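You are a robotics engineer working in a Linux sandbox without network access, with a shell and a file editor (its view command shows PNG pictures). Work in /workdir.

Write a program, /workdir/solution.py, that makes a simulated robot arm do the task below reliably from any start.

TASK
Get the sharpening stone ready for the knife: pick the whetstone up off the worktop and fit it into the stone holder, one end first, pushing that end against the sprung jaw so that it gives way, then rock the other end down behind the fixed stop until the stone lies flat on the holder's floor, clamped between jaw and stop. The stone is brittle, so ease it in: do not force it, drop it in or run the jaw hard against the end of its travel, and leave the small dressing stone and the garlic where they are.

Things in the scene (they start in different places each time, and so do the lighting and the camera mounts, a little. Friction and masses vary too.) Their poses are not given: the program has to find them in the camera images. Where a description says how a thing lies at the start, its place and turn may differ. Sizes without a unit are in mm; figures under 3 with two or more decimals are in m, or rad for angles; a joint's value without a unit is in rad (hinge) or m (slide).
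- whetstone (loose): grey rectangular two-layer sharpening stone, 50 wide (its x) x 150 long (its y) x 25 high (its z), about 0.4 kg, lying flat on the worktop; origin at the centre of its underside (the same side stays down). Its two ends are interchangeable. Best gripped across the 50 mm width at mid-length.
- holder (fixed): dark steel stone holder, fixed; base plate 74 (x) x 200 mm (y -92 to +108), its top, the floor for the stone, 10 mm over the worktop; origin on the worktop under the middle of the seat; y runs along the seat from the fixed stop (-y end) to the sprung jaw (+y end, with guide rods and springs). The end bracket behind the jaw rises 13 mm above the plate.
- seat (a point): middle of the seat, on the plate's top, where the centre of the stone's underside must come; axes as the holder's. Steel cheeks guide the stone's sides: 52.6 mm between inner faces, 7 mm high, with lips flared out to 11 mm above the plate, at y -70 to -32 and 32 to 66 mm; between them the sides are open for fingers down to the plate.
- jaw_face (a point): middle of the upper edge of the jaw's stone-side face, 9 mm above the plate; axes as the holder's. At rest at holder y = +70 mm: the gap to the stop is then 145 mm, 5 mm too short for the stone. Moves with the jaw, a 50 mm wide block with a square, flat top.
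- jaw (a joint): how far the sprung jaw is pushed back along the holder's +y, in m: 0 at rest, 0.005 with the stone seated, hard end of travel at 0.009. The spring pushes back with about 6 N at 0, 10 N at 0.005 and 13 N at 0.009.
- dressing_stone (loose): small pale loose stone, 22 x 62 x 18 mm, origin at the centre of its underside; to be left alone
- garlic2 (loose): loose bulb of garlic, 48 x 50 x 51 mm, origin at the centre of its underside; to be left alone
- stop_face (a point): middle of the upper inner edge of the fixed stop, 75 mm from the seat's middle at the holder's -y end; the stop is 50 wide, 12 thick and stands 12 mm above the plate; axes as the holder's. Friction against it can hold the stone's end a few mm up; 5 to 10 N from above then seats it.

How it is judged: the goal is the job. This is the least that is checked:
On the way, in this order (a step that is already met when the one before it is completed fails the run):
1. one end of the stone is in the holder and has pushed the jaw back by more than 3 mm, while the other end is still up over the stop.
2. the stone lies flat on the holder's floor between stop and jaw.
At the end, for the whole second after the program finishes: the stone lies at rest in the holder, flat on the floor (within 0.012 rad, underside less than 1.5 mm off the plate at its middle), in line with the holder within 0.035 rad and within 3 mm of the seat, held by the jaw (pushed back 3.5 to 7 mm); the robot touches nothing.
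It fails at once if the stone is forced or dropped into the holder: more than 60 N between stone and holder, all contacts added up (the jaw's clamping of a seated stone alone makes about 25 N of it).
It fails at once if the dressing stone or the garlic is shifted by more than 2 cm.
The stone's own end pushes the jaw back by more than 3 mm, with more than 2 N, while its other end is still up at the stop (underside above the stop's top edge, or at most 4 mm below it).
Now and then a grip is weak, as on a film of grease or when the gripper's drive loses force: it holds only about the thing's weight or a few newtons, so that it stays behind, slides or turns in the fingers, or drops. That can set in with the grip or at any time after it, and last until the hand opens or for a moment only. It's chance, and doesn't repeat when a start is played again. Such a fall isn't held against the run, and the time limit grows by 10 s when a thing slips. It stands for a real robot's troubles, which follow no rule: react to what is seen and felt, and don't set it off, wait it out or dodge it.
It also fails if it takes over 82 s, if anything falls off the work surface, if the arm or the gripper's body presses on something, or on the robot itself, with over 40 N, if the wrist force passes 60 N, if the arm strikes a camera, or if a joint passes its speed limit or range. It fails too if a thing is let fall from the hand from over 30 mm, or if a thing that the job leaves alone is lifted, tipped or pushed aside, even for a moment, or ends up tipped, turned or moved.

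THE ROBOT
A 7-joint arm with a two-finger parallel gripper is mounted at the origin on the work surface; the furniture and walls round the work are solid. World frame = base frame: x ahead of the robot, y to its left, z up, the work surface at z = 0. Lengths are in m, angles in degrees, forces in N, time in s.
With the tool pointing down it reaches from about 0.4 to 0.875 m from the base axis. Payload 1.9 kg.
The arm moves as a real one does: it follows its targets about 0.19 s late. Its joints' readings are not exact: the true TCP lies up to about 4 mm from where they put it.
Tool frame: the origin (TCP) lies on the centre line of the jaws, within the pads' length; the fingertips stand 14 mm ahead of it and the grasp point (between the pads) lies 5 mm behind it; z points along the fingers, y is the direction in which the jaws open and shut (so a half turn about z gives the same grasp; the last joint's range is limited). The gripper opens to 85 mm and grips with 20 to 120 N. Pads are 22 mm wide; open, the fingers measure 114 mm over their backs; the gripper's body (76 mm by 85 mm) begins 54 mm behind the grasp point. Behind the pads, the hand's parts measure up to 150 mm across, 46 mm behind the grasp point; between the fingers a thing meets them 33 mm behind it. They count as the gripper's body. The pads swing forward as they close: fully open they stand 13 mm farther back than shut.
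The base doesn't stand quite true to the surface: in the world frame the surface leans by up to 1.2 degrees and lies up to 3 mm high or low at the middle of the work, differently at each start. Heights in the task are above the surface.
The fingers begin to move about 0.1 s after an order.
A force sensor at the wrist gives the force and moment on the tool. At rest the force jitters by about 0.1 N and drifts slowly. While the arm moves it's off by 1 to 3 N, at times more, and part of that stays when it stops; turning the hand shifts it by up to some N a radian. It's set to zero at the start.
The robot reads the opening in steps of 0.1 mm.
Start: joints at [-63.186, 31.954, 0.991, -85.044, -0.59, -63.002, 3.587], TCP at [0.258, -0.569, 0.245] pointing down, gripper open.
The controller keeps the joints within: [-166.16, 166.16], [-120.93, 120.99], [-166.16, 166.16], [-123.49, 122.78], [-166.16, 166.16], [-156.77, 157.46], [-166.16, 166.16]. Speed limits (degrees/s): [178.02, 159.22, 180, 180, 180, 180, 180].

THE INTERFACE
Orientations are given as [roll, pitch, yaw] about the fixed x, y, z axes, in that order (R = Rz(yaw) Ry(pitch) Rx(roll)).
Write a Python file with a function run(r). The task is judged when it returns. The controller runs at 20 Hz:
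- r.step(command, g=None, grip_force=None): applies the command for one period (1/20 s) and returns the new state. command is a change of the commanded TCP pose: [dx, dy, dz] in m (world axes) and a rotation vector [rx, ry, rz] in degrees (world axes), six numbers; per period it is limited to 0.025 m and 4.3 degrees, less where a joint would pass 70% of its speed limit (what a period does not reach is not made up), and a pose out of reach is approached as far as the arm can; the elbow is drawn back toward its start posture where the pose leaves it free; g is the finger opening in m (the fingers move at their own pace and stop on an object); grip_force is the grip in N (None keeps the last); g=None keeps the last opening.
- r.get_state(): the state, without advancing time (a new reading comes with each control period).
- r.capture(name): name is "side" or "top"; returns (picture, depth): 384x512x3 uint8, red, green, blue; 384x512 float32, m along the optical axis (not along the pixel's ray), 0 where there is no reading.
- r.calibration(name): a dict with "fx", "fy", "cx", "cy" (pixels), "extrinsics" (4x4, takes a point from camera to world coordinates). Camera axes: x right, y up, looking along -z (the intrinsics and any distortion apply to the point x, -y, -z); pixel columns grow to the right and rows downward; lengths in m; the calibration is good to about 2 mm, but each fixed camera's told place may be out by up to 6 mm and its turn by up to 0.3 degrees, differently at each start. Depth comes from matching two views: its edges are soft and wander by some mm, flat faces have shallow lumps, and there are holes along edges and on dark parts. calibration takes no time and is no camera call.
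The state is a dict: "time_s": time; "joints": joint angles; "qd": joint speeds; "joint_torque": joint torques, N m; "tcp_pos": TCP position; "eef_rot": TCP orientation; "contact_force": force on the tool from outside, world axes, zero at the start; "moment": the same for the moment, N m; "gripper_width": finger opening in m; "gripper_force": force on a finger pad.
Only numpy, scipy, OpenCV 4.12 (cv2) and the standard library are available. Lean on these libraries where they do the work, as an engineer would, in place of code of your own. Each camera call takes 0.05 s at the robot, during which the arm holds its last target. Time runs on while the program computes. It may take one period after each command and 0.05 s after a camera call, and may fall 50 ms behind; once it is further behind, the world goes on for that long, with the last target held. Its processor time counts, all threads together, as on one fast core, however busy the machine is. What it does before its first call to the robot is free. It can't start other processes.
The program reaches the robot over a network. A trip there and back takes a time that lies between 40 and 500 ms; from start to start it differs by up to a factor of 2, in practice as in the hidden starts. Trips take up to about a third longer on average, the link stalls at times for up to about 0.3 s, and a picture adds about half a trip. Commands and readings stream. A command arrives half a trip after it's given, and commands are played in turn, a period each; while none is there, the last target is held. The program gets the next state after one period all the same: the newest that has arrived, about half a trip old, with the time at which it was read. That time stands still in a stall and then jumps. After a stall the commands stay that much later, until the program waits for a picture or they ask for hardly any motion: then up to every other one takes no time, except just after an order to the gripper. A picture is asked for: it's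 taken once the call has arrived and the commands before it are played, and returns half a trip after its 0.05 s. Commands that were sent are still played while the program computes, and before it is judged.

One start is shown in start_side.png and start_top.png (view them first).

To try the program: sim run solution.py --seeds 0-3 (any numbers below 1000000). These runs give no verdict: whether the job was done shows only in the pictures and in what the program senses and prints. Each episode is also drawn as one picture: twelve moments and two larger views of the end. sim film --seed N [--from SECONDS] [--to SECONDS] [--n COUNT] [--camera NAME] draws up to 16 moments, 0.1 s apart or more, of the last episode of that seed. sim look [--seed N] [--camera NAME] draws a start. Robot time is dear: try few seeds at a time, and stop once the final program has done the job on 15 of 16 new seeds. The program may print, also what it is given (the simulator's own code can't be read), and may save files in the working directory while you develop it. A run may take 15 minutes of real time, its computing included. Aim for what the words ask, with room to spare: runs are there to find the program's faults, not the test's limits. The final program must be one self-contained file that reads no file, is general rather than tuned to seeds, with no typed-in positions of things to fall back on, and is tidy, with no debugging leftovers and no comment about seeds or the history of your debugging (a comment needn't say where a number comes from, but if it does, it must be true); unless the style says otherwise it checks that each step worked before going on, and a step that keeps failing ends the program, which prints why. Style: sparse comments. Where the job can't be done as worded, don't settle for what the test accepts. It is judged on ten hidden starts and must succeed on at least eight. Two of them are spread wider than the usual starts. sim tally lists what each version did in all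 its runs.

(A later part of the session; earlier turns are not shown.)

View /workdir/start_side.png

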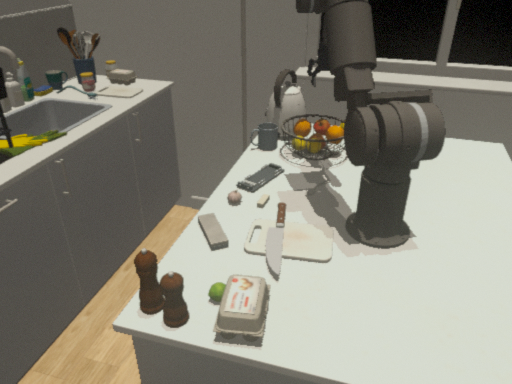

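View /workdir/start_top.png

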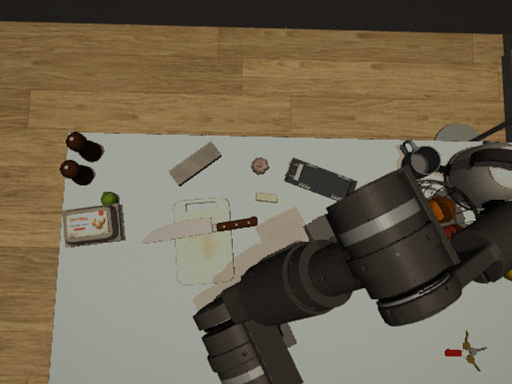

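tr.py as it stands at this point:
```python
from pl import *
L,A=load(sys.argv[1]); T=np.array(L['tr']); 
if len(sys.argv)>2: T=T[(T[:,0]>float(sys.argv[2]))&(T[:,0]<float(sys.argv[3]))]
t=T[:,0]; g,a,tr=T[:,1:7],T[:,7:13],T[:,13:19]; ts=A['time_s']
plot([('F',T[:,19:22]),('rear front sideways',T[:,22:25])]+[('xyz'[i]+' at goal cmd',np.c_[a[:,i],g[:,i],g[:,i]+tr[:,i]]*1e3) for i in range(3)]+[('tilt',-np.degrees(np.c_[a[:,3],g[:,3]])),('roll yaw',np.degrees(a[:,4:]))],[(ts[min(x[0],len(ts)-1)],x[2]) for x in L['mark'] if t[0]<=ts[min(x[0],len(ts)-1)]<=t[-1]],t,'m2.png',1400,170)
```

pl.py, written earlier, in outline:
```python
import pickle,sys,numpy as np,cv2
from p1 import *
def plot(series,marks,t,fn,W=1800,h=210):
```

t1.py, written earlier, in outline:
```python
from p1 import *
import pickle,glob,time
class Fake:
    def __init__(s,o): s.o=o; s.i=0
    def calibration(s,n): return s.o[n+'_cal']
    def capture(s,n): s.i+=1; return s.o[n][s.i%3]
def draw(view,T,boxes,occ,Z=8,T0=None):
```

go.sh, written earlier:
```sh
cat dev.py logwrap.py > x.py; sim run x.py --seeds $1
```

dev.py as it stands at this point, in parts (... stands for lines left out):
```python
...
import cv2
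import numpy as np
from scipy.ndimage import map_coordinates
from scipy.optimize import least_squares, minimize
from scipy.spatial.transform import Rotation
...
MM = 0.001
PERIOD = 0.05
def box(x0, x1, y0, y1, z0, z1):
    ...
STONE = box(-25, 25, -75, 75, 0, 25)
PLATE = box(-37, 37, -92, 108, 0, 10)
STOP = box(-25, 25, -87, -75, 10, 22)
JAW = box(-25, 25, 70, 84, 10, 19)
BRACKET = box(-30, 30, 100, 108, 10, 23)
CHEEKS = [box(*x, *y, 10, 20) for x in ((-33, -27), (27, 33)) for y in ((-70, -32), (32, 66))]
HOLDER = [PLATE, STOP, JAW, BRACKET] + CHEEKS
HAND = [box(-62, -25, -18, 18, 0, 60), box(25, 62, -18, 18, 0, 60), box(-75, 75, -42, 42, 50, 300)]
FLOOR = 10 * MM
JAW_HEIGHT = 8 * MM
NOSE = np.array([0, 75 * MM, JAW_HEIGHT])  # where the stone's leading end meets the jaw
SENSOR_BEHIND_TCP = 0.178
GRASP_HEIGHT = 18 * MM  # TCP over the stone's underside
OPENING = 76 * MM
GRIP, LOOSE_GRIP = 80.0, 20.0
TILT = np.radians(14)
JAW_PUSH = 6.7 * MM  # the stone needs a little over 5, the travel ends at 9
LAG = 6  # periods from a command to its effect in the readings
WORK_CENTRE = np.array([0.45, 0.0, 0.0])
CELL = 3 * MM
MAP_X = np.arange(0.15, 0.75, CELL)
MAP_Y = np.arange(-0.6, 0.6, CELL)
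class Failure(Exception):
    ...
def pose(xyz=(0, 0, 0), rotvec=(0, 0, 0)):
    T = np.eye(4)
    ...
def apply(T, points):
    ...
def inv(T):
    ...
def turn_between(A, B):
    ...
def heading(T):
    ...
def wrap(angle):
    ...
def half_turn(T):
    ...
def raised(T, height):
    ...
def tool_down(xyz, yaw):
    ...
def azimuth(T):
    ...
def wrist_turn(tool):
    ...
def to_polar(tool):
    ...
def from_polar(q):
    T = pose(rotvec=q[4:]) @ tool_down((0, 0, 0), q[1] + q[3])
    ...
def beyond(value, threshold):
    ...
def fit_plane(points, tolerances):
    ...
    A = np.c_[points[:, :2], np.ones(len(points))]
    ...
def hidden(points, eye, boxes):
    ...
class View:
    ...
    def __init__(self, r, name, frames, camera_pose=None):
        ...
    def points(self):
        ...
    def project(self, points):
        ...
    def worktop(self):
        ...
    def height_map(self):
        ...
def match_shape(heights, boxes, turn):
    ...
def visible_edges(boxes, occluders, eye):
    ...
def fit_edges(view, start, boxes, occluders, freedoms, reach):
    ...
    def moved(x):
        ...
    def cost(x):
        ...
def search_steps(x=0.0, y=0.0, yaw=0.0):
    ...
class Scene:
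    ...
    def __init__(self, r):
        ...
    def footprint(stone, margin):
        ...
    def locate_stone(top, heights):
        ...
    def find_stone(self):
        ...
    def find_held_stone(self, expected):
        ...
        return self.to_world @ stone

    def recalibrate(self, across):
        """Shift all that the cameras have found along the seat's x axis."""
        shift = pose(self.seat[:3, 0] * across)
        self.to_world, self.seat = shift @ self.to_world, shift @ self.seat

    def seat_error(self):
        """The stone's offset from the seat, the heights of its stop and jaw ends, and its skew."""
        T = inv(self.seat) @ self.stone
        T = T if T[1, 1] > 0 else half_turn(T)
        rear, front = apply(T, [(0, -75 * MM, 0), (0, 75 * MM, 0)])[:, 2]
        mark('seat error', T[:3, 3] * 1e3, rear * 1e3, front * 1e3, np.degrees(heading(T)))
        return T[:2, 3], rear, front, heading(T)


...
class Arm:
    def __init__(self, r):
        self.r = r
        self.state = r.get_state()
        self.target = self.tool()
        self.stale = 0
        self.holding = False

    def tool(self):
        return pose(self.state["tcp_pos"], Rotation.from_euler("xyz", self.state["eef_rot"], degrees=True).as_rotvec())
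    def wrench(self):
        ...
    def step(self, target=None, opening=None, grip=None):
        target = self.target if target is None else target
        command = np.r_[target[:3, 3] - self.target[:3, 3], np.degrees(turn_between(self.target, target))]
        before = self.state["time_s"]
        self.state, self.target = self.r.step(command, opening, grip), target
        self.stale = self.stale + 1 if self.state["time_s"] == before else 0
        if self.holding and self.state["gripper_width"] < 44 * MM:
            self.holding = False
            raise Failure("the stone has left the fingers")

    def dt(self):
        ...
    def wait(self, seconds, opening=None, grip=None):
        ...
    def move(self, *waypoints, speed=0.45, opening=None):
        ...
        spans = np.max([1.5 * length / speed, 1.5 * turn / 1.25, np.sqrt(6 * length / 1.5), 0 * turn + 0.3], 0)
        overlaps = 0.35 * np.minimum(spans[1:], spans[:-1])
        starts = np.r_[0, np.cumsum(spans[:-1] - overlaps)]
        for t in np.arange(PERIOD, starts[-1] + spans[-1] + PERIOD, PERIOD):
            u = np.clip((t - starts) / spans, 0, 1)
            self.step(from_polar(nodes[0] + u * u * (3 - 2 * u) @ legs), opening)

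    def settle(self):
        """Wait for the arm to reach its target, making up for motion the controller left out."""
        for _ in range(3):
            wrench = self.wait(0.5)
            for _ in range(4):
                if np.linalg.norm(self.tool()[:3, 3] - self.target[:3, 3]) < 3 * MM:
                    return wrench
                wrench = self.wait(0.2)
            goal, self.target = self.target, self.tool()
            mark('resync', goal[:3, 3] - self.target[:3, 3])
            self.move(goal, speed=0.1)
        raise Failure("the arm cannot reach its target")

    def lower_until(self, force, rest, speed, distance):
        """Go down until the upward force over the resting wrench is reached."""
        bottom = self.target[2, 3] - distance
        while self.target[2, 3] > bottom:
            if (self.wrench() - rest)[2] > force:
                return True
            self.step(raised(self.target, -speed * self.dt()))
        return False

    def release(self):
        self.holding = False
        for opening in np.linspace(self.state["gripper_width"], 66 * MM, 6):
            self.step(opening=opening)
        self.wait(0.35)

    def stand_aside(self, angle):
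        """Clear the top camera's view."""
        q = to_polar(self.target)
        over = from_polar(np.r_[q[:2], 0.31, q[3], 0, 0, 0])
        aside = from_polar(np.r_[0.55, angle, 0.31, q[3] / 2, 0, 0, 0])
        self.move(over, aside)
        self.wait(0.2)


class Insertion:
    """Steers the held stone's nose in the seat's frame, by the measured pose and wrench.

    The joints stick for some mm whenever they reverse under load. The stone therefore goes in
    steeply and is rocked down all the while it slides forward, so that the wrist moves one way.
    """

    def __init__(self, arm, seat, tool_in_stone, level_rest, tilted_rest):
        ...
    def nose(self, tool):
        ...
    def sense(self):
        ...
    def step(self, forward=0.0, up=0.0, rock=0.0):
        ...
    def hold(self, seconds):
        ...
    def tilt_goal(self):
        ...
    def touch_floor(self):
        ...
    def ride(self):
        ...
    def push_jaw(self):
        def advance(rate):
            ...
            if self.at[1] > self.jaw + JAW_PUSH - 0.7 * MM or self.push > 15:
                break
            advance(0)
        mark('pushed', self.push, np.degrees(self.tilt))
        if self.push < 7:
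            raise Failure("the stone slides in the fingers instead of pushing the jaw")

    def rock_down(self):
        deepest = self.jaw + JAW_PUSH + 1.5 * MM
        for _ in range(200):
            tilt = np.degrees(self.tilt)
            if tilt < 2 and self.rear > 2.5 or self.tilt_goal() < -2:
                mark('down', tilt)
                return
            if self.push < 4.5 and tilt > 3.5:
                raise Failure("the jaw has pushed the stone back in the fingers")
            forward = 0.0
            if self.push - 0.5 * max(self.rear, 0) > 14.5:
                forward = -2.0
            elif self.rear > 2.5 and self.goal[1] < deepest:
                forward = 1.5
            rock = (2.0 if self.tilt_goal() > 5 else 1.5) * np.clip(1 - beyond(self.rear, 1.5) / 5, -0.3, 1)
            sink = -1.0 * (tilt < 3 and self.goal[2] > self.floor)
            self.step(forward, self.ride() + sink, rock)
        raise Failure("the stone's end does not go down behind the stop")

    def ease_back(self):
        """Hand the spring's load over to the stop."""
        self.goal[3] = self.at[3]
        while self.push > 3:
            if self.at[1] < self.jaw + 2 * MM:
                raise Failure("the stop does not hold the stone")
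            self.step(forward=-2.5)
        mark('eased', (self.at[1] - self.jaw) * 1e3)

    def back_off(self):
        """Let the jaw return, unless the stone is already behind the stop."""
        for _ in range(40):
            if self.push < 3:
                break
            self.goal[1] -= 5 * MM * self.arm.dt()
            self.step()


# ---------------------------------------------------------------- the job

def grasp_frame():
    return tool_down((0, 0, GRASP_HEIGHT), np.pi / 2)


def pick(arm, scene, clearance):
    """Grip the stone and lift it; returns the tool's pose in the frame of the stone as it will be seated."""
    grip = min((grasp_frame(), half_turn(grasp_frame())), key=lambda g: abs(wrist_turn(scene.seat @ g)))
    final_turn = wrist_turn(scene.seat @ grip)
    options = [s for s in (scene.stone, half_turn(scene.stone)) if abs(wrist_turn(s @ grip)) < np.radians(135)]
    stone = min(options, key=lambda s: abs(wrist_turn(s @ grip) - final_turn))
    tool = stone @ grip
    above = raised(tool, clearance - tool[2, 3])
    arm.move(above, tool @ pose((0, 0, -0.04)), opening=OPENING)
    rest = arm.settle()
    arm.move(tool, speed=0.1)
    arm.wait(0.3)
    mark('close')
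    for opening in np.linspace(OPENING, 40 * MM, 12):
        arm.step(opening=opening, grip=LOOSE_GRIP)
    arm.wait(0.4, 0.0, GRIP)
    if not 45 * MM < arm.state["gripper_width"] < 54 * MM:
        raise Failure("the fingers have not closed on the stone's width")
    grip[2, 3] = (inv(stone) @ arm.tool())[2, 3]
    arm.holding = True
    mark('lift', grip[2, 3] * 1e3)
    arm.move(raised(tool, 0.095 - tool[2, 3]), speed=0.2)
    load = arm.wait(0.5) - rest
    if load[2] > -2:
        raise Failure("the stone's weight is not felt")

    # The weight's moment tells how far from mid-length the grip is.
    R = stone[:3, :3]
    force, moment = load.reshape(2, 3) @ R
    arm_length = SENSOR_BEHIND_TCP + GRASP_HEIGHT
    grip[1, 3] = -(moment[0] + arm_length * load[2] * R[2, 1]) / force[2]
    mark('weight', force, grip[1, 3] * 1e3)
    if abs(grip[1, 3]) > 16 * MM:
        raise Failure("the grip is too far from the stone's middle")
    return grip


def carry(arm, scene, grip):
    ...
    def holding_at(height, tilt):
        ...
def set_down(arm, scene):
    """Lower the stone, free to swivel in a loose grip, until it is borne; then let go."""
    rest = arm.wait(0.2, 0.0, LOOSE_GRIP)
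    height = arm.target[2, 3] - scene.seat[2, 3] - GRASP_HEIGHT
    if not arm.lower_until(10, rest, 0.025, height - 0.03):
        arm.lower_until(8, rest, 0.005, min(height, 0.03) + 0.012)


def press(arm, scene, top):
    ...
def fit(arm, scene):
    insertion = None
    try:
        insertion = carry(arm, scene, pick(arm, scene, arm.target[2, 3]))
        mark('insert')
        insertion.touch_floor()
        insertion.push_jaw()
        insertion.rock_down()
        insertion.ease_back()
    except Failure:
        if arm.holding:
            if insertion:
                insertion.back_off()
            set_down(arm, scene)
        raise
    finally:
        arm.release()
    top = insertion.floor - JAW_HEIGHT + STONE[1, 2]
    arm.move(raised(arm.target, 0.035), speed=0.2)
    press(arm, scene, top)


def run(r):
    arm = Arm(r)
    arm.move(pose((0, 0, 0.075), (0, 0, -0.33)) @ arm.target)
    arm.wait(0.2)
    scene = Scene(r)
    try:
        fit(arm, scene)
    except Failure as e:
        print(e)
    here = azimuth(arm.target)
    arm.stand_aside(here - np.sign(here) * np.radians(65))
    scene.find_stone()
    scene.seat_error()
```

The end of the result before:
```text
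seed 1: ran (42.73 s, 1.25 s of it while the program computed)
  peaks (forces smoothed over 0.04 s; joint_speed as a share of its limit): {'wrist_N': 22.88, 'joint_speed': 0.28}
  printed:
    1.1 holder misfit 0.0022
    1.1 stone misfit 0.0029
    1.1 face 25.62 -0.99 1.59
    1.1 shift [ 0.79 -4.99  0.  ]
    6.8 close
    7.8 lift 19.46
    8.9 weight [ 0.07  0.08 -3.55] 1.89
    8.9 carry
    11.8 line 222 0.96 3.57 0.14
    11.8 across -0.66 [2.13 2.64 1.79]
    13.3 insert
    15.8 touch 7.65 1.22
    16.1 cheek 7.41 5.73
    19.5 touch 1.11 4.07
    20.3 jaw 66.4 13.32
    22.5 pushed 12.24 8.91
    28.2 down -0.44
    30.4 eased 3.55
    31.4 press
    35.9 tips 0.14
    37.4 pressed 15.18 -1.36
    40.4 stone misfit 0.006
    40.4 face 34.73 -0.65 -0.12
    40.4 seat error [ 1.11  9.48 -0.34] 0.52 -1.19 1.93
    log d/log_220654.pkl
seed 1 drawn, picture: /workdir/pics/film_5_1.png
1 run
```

```bash
cd /workdir; python3 tr.py d/log_220654.pkl
```

View /workdir/m2.png

View /workdir/pics/film_5_1.png

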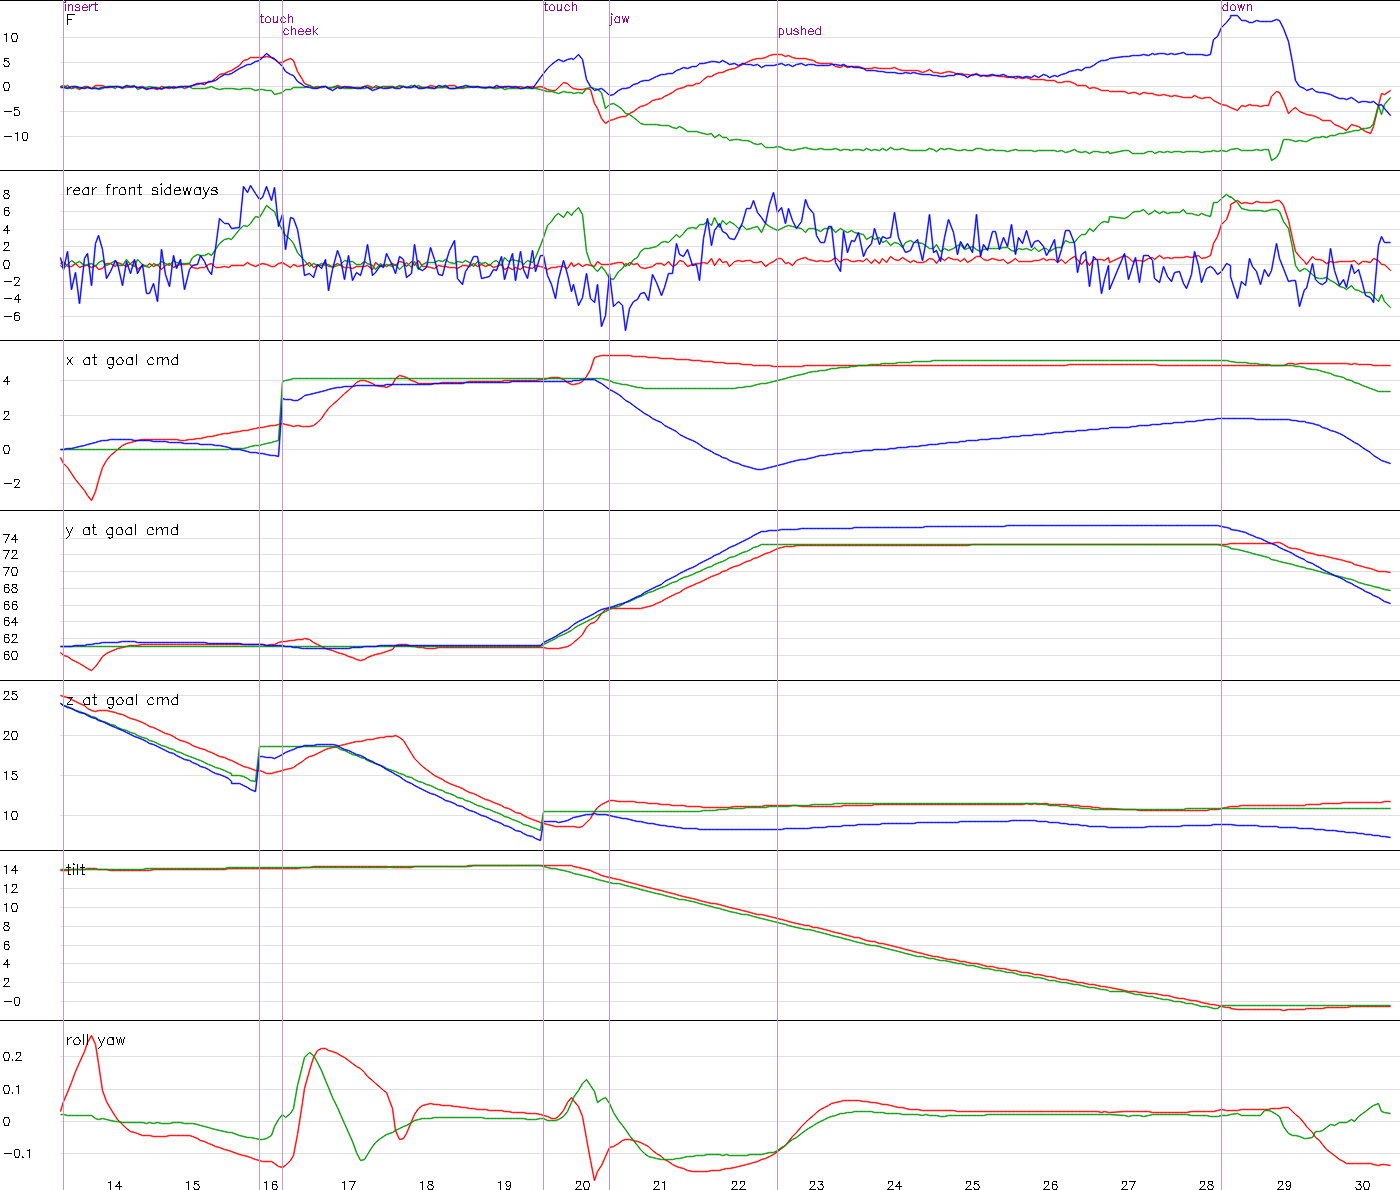

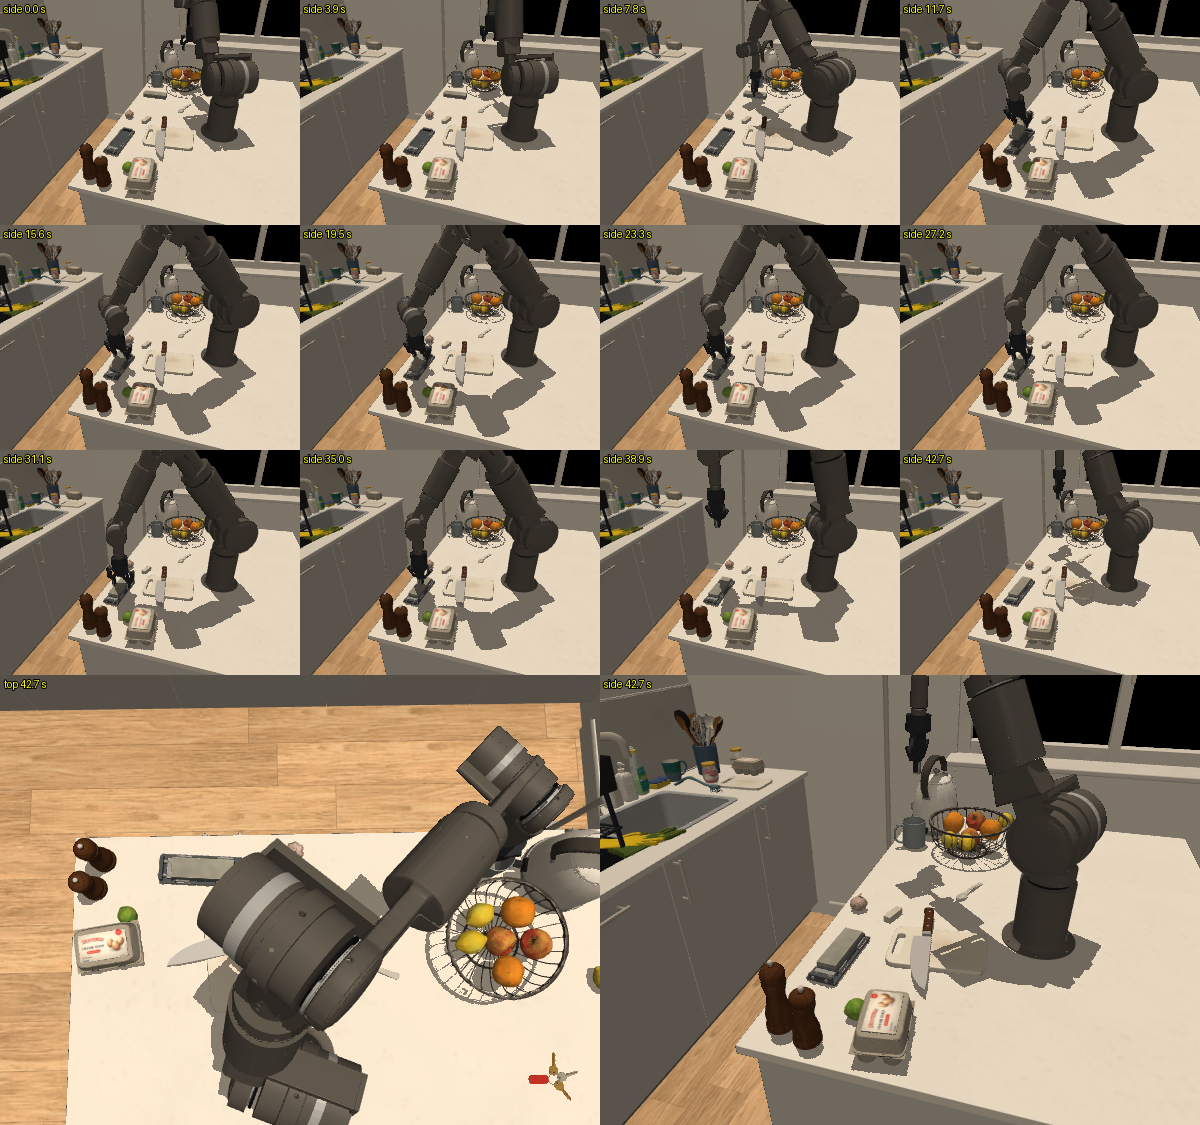

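```bash
cd /workdir; cat > a4.py <<'E'
from pl import load
import sys
from t1 import draw,S
from dev import *
import dev; dev.mark=lambda *a:print(*a) if a[0] not in('held','scene') else 0
L,A=load(sys.argv[1]); t=A['time_s']
class F2:
    def __init__(s,i): s.i=i-1
    def calibration(s,n): return L['cal'][n]
    def capture(s,n): s.i+=1; assert L['cap'][s.i][0]==n; return L['cap'][s.i][2]
sc=Scene(F2(0)); Hh=inv(sc.to_world)@raised(sc.seat,-FLOOR)
v0=View(F2(3),'side',2,sc.side_pose)
x=[x for x in L['mark'] if x[2]=='held'][0]
sc.r=F2(x[1]-2); T=x[3][0]; T2=inv(sc.to_world)@sc.find_held_stone(sc.to_world@T)
v=View(F2(x[1]-2),'side',2,sc.side_pose); occ=[STONE]+HAND
cv2.imwrite('m.png',np.vstack([np.hstack([draw(v0,Hh,[PLATE,STOP,JAW],HOLDER),draw(v0,Hh,[STONE*.01+.03],[])]),np.hstack([draw(v,T,[STONE],occ),draw(v,T2,[STONE],occ)])]))
for i in range(0,len(t),20): print(round(t[i],1),np.round(A['joints'][i]),round(np.degrees(np.arctan2(*A['tcp_pos'][i,1::-1]))))
print(A['joints'][-1])
E
python3 a4.py d/log_220654.pkl
```

View /workdir/m.png

```text
holder misfit 0.002169759035223741
stone misfit 0.002902630428567542
face 25.616445809996446 -0.9913132369912232 1.5851106865179108
shift [ 0.78649013 -4.99483699  0.        ]
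line 222 0.963963963963964 3.572630799707103 0.13996604160548728
across -0.660932998514524 [2.12612392 2.64343643 1.7863154 ]
0.0 [-63.  32.   1. -85.  -1. -63.   4.] -66
1.0 [-78.  30.  -3. -78.   1. -72.   2.] -83
3.7 [-69.  25.   3. -84.  -2. -71.  -5.] -71
4.7 [ -44.   16.   15. -100.   -5.  -64.  -26.] -37
5.7 [ -35.   37.    6. -113.   -9.  -32.  -25.] -35
6.7 [ -33.   42.    3. -112.   -5.  -27.  -28.] -35
7.7 [ -31.   42.    1. -112.   -2.  -27.  -30.] -35
8.7 [ -30.   34.   -1. -110.   -0.  -37.  -32.] -35
9.7 [ -19.   34.    2. -110.   -2.  -37.  -36.] -22
10.7 [  15.   31.   13. -115.  -10.  -35.  -46.] 21
11.7 [  32.   36.    3. -110.  -14.  -44.  -40.] 26
13.0 [  36.   40.   -1. -109.  -14.  -42.  -40.] 25
14.0 [  38.   41.   -4. -108.  -12.  -41.  -42.] 25
15.0 [  39.   42.   -5. -108.  -11.  -41.  -43.] 25
16.0 [  40.   43.   -6. -107.  -10.  -40.  -44.] 25
17.0 [  40.   43.   -7. -107.   -9.  -41.  -45.] 25
18.0 [  41.   43.   -8. -107.   -8.  -41.  -45.] 25
19.0 [  41.   44.   -8. -106.   -8.  -40.  -46.] 25
20.0 [  41.   44.   -8. -106.   -7.  -40.  -46.] 25
21.0 [  40.   43.   -8. -107.   -6.  -38.  -48.] 25
22.0 [  39.   43.   -7. -108.   -4.  -36.  -49.] 26
23.0 [  37.   43.   -6. -108.   -3.  -35.  -51.] 26
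24.0 [  36.   42.   -5. -109.   -1.  -33.  -54.] 26
25.0 [  35.   42.   -5. -110.    0.  -32.  -56.] 26
26.0 [  33.   41.   -4. -111.    2.  -31.  -58.] 26
27.0 [  32.   41.   -3. -111.    3.  -29.  -60.] 26
28.0 [  31.   41.   -2. -112.    5.  -28.  -62.] 26
29.0 [  30.   41.   -2. -112.    6.  -28.  -63.] 26
30.0 [  31.   41.   -3. -112.    6.  -28.  -63.] 25
31.0 [  31.   41.   -3. -112.    6.  -28.  -63.] 25
32.0 [  32.   37.   -4. -112.    6.  -33.  -62.] 26
33.0 [  32.   38.   -4. -111.    6.  -31.  -62.] 26
34.0 [  32.   38.   -4. -112.    6.  -31.  -63.] 26
35.0 [  32.   39.   -4. -112.    6.  -31.  -63.] 26
36.0 [  32.   39.   -4. -112.    6.  -30.  -63.] 26
37.0 [  32.   39.   -4. -112.    6.  -30.  -63.] 26
38.0 [  32.   34.   -5. -111.    6.  -37.  -62.] 26
38.9 [ 27.  19. -10. -97.   4. -65. -56.] 15
40.0 [ -6.  26. -22. -89.  11. -67. -42.] -25
[-17.45776142  27.34722352 -23.66695261 -87.18881009  11.56130108
 -67.92504246 -37.88118441]
```

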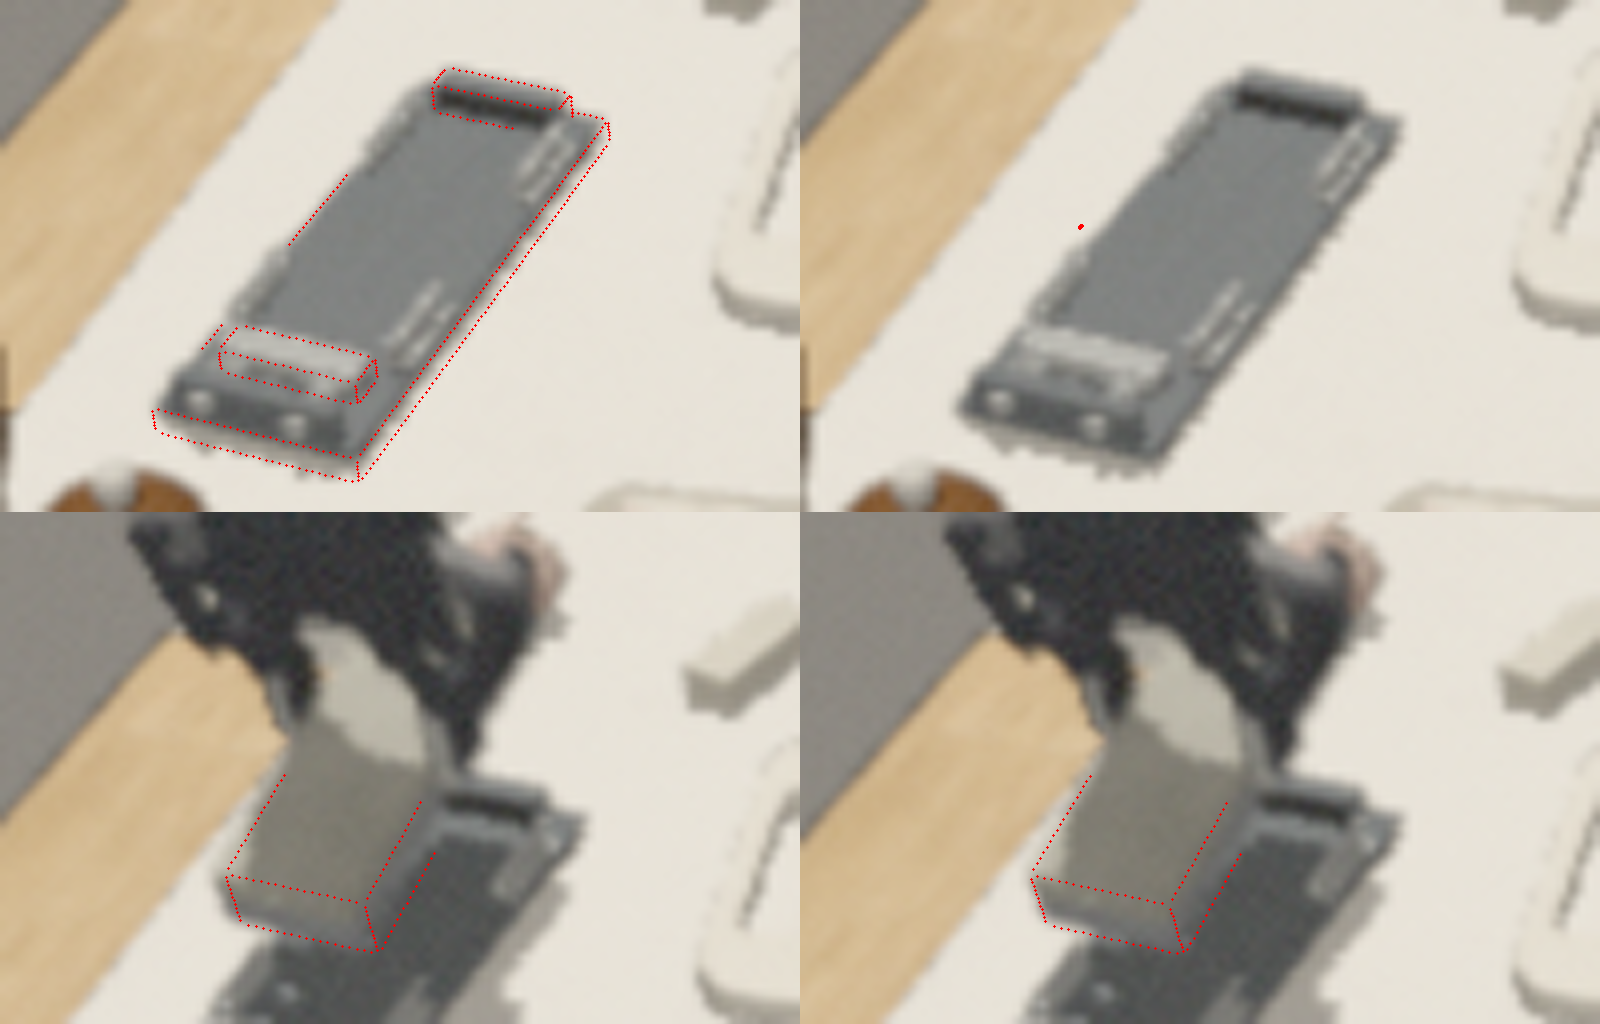

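```bash
cd /workdir; python3 - <<'E'
s=open('dev.py').read()
def between(a,b,new):
    global s
    i=s.index(a); j=s.index(b,i) if b else len(s); s=s[:i]+new+s[j:]
between('    def stand_aside','class Insertion','''    def stand_aside(self):
        """Rise and swing to the left, out of the top camera's view of what was under the hand."""
        q = to_polar(self.target)
        over = np.r_[q[:2], TRAVEL_HEIGHT, q[3], 0, 0, 0]
        aside = np.r_[0.55, max(q[1] + np.radians(65), np.radians(45)), TRAVEL_HEIGHT, q[3], 0, 0, 0]
        self.move(from_polar(over), from_polar(aside))


''')
between('    def rock_down','    def back_off','''    def rock_down(self):
        """Bring the rear end down behind the stop, then hand the spring's load over to the stop."""
        deepest = self.jaw + JAW_PUSH + 1.5 * MM
        for _ in range(200):
            tilt = np.degrees(self.tilt)
            behind_stop = tilt < 2.3
            if behind_stop and self.push < 7 and (self.rear > 3.5 or tilt < -1.5):
                mark('down', tilt, (self.at[1] - self.jaw) * 1e3, self.at[0] * 1e3, self.force, self.rear)
                return
            if self.push < 4.5 and tilt > 3.5:
                raise Failure("the jaw has pushed the stone back in the fingers")
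            if self.at[1] < self.jaw + 2 * MM:
                raise Failure("the stop does not hold the stone")
            if behind_stop:
                forward = -np.clip(0.8 * (self.push - 5), 0, 2.5)
            elif self.push - 0.5 * max(self.rear, 0) > 14.5:
                forward = -2.0
            else:
                forward = 1.5 * (self.rear > 2.5 and self.goal[1] < deepest)
            rock = (2.2 if tilt > 5.5 else 1.6) * np.clip(1 - beyond(self.rear, 2) / 4, -0.3, 1)
            sink = -1.0 * (tilt < 3 and self.goal[2] > self.floor)
            self.step(forward, self.ride() + sink, rock * (self.tilt_goal() > -2))
        raise Failure("the stone's end does not go down behind the stop")

''')
s=s.replace("        insertion.ease_back()\n","")
s=s.replace("LAG = 6","TRAVEL_HEIGHT = 0.32\nATTEMPTS = 5\nLAG = 6")
between('def run(r)',None,'''def run(r):
    arm = Arm(r)
    arm.move(pose((0, 0, TRAVEL_HEIGHT - arm.target[2, 3]), (0, 0, -0.33)) @ arm.target)
    try:
        scene = Scene(r)
        for _ in range(ATTEMPTS):
            try:
                if scene.stone_is_in(6 * MM):
                    press(arm, scene, STONE[1, 2])
                else:
                    fit(arm, scene)
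                worked = True
            except Failure as failure:
                print(f"Trying again: {failure}.")
                worked = False
            arm.stand_aside()
            scene.find_stone()
            if worked and scene.stone_is_in(4 * MM):
                print("The stone is seated.")
                return
        raise Failure("the stone could not be seated")
    except Failure as failure:
        print(f"Giving up: {failure}.")
''')
between('    def seat_error','# ------','''    def stone_is_in(self, height):
        """Whether the stone is between stop and jaw, with neither end higher than this."""
        T = inv(self.seat) @ self.stone
        ends = apply(T, [(0, -75 * MM, 0), (0, 75 * MM, 0)])
        mark('seat error', T[:3, 3] * 1e3, ends[:, 2] * 1e3, np.degrees(heading(T)))
        return bool((np.abs(ends[:, [0, 2]]) < (6 * MM, height)).all() and abs(T[1, 3]) < 6 * MM)


''')
s=s.replace("        self.holding = False\n\n    def tool","        self.holding = False\n        self.rest = self.wrench()\n\n    def tool")
between('    def settle','    def release','''    def settle(self):
        """Wait in free space for the arm to arrive, and note the resting wrench."""
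        for _ in range(3):
            self.rest = self.wait(0.5)
            for _ in range(4):
                if np.linalg.norm(self.tool()[:3, 3] - self.target[:3, 3]) < 3 * MM:
                    return self.rest
                self.rest = self.wait(0.2)
            goal, self.target = self.target, self.tool()
            mark('resync', goal[:3, 3] - self.target[:3, 3])
            self.move(goal, speed=0.1)
        raise Failure("the arm cannot reach its target")

    def lower_until(self, force, speed, distance):
        """Go down until something bears this force; False if nothing does within the distance."""
        bottom = self.target[2, 3] - distance
        while (self.wrench() - self.rest)[2] < force:
            if self.target[2, 3] <= bottom:
                return False
            self.step(raised(self.target, -speed * self.dt()))
        return True

''')
s=s.replace(", rest, 0.0",", 0.0").replace("    rest = arm.wait(0.2, 0.0, LOOSE_GRIP)","    arm.wait(0.2, 0.0, LOOSE_GRIP)")
s=s.replace("def pick(arm, scene, clearance)","def pick(arm, scene)").replace("pick(arm, scene, arm.target[2, 3])","pick(arm, scene)").replace("clearance - tool","TRAVEL_HEIGHT - tool")
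open('dev.py','w').write(s)
E
sh go.sh 2-5
```

```text
seed 2: stopped at 82.00 s: out of time (82.0 s, 2.1 s of it while the program computed)
  peaks (forces smoothed over 0.04 s; joint_speed as a share of its limit): {'wrist_N': 52.15, 'joint_speed': 0.43}
  printed:
    0.9 holder misfit 0.0021
    0.9 stone misfit 0.0026
    0.9 face 26.11 -0.16 0.22
    0.9 shift [2.02 1.98 0.  ]
    0.9 seat error [-123.51  334.83  -10.  ] [-10. -10.] 179.19
    9.1 close
    10.1 lift 19.44
    11.2 weight [ 0.1   0.14 -4.09] 3.79
    11.2 carry
    13.6 line 106 0.86 0.6 -3.09
    13.6 across 3.35 [5.05 4.13 0.08]
    15.1 insert
    18.7 touch 3.34 0.0268
    Trying again: the jaw is not felt.
    28.4 stone misfit 0.0024
    28.4 face 39.88 -2.57 0.76
    28.4 seat error [-0.13  7.8   4.85] [8.21 1.49] 179.39
    33.8 close
    34.9 lift 18.93
    35.9 weight [ 0.34 -0.1  -3.84] -20.28
    Trying again: the grip is too far from the stone's middle.
    46.6 stone misfit 0.0027
    46.6 face 40.17 -2.46 -0.2
    46.6 seat error [0.43 7.71 5.13] [8.35 1.92] -179.86
    52.0 close
    53.0 lift 18.78
    54.1 weight [-0.02 -0.14 -4.27] -17.01
    Trying again: the grip is too far from the stone's middle.
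    63.8 stone misfit 0.0024
    63.8 face 40.15 -2.69 0.92
    63.8 seat error [1.   7.96 5.25] [8.77 1.73] 179.04
    69.1 close
    70.1 lift 18.7
    71.2 weight [ 0.13 -0.42 -4.58] -17.84
    Trying again: the grip is too far from the stone's middle.
    80.8 stone misfit 0.0027
    80.8 face 40.39 -2.42 0.83
    80.8 seat error [0.35 7.04 5.45] [8.62 2.27] -179.9
    log d/log_179860.pkl
seed 3: ran (40.77 s, 1.31 s of it while the program computed)
  peaks (forces smoothed over 0.04 s; joint_speed as a share of its limit): {'wrist_N': 53.08, 'joint_speed': 0.32}
  printed:
    0.9 holder misfit 0.0021
    0.9 stone misfit 0.0024
    0.9 face 24.56 0.08 -2.44
    0.9 shift [1.41 1.68 0.  ]
    0.9 seat error [  37.51 -507.81  -10.  ] [-10. -10.] 68.5
    7.1 close
    8.1 lift 19.25
    9.2 weight [ 0.03  0.16 -4.49] 1.95
    9.2 carry
    12.7 line 250 0.96 0.34 -2.89
    12.7 across 1.33 [ 3.46 -9.92  0.67]
    14.2 insert
    18.6 touch 0.33 0.14
    19.6 jaw 67.83 13.23
    22.0 pushed 12.42 8.21
    28.1 down 0.51 3.09 0.1 [-1.07  5.68  6.33] 4.8
    29.2 press
    35.0 tips -3.78
    35.6 pressed 18.58 -3.85
    38.4 stone misfit 0.002
    38.4 face 35.67 -1.47 -0.94
    38.4 seat error [2.55 0.54 0.72] [ 2.65 -1.2 ] 179.84
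    The stone is seated.
    log d/log_172881.pkl
seed 4: stopped at 92.01 s: out of time (92.01 s, 1.81 s of it while the program computed)
  peaks (forces smoothed over 0.04 s; joint_speed as a share of its limit): {'wrist_N': 53.44, 'joint_speed': 0.35}
  printed:
    0.9 holder misfit 0.0024
    0.9 stone misfit 0.003
    0.9 face 25.26 -0.039 -2.22
    0.9 shift [ 5.76 -2.33  0.  ]
    0.9 seat error [-115.09  581.05  -10.  ] [-10. -10.] 130.35
    9.5 close
    10.5 lift 19.46
    11.7 weight [-0.2  -0.63 -4.23] -8.86
    11.7 carry
    15.6 line 123 0.89 -1.16 -3.81
    15.6 across -2.51 [-2.89 -3.25 -0.36]
    17.3 insert
    20.3 touch 5.16 0.34
    20.6 cheek -5.44 6.74
    23.4 touch 0.65 -2.71
    26.8 jaw 75.13 8.3
    28.9 pushed 11.67 6.27
    32.2 down 0.84 8.34 -3.15 [-5.32  2.93 28.35] 14.54
    33.2 press
    35.1 tips 7.36
    36.4 pressed 18.27 6.99
    39.6 stone misfit 0.0026
    39.6 face 38.33 -4.12 -0.5
    39.6 seat error [0.91 3.62 3.5 ] [ 8.89 -1.9 ] -179.79
    39.6 seat error [0.91 3.62 3.5 ] [ 8.89 -1.9 ] -179.79
    45.0 close
    46.0 lift 17.52
    47.1 weight [ 0.01 -0.3  -4.47] -32.09
    Trying again: the grip is too far from the stone's middle.
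    56.8 stone misfit 0.0029
    56.8 face 38.39 -4.54 0.98
    56.8 seat error [0.15 1.59 3.4 ] [ 9.34 -2.53] -179.82
    62.3 close
    63.3 lift 17.55
    64.4 weight [-0.08 -0.43 -4.64] -33.35
    Trying again: the grip is too far from the stone's middle.
    74.8 stone misfit 0.0026
    74.8 face 38.34 -3.9 0.49
    74.8 seat error [0.82 0.88 3.51] [ 8.61 -1.58] 179.93
    80.4 close
    81.4 lift 17.52
    82.5 weight [-0.11 -0.17 -4.6 ] -30.76
    Trying again: the grip is too far from the stone's middle.
    log d/log_216350.pkl
seed 5: stopped at 28.85 s: the force at the wrist passed 60 N (28.85 s, 0.97 s of it while the program computed)
  peaks (forces smoothed over 0.04 s; joint_speed as a share of its limit): {'wrist_N': 62.34, 'joint_speed': 0.29}
  printed:
    0.9 holder misfit 0.0024
    0.9 stone misfit 0.0034
    0.9 face 24.66 -0.76 3.45
    0.9 shift [0.92 0.29 0.  ]
    0.9 seat error [ 136.93 -463.83  -10.  ] [-10. -10.] 140.63
    7.9 close
    8.9 lift 19.42
    10.1 weight [ 0.11 -0.09 -3.35] 1.43
    10.1 carry
    12.9 line 208 0.96 2.14 -2.98
    12.9 across -1.91 [ 3.54 -0.67  1.1 ]
    14.5 insert
    19.7 touch -3.23 0.1
    20.5 jaw 66.8 13.33
    22.9 pushed 12.54 8.6
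    28.6 down 1.33 4.86 0.84 [-0.25 -2.52 19.81] 14.15
    log d/log_175529.pkl
seed 2 drawn, picture: /workdir/pics/film_9_2.png
seed 3 drawn, picture: /workdir/pics/film_9_3.png
seed 4 drawn, picture: /workdir/pics/film_9_4.png
seed 5 drawn, picture: /workdir/pics/film_9_5.png
4 run
```

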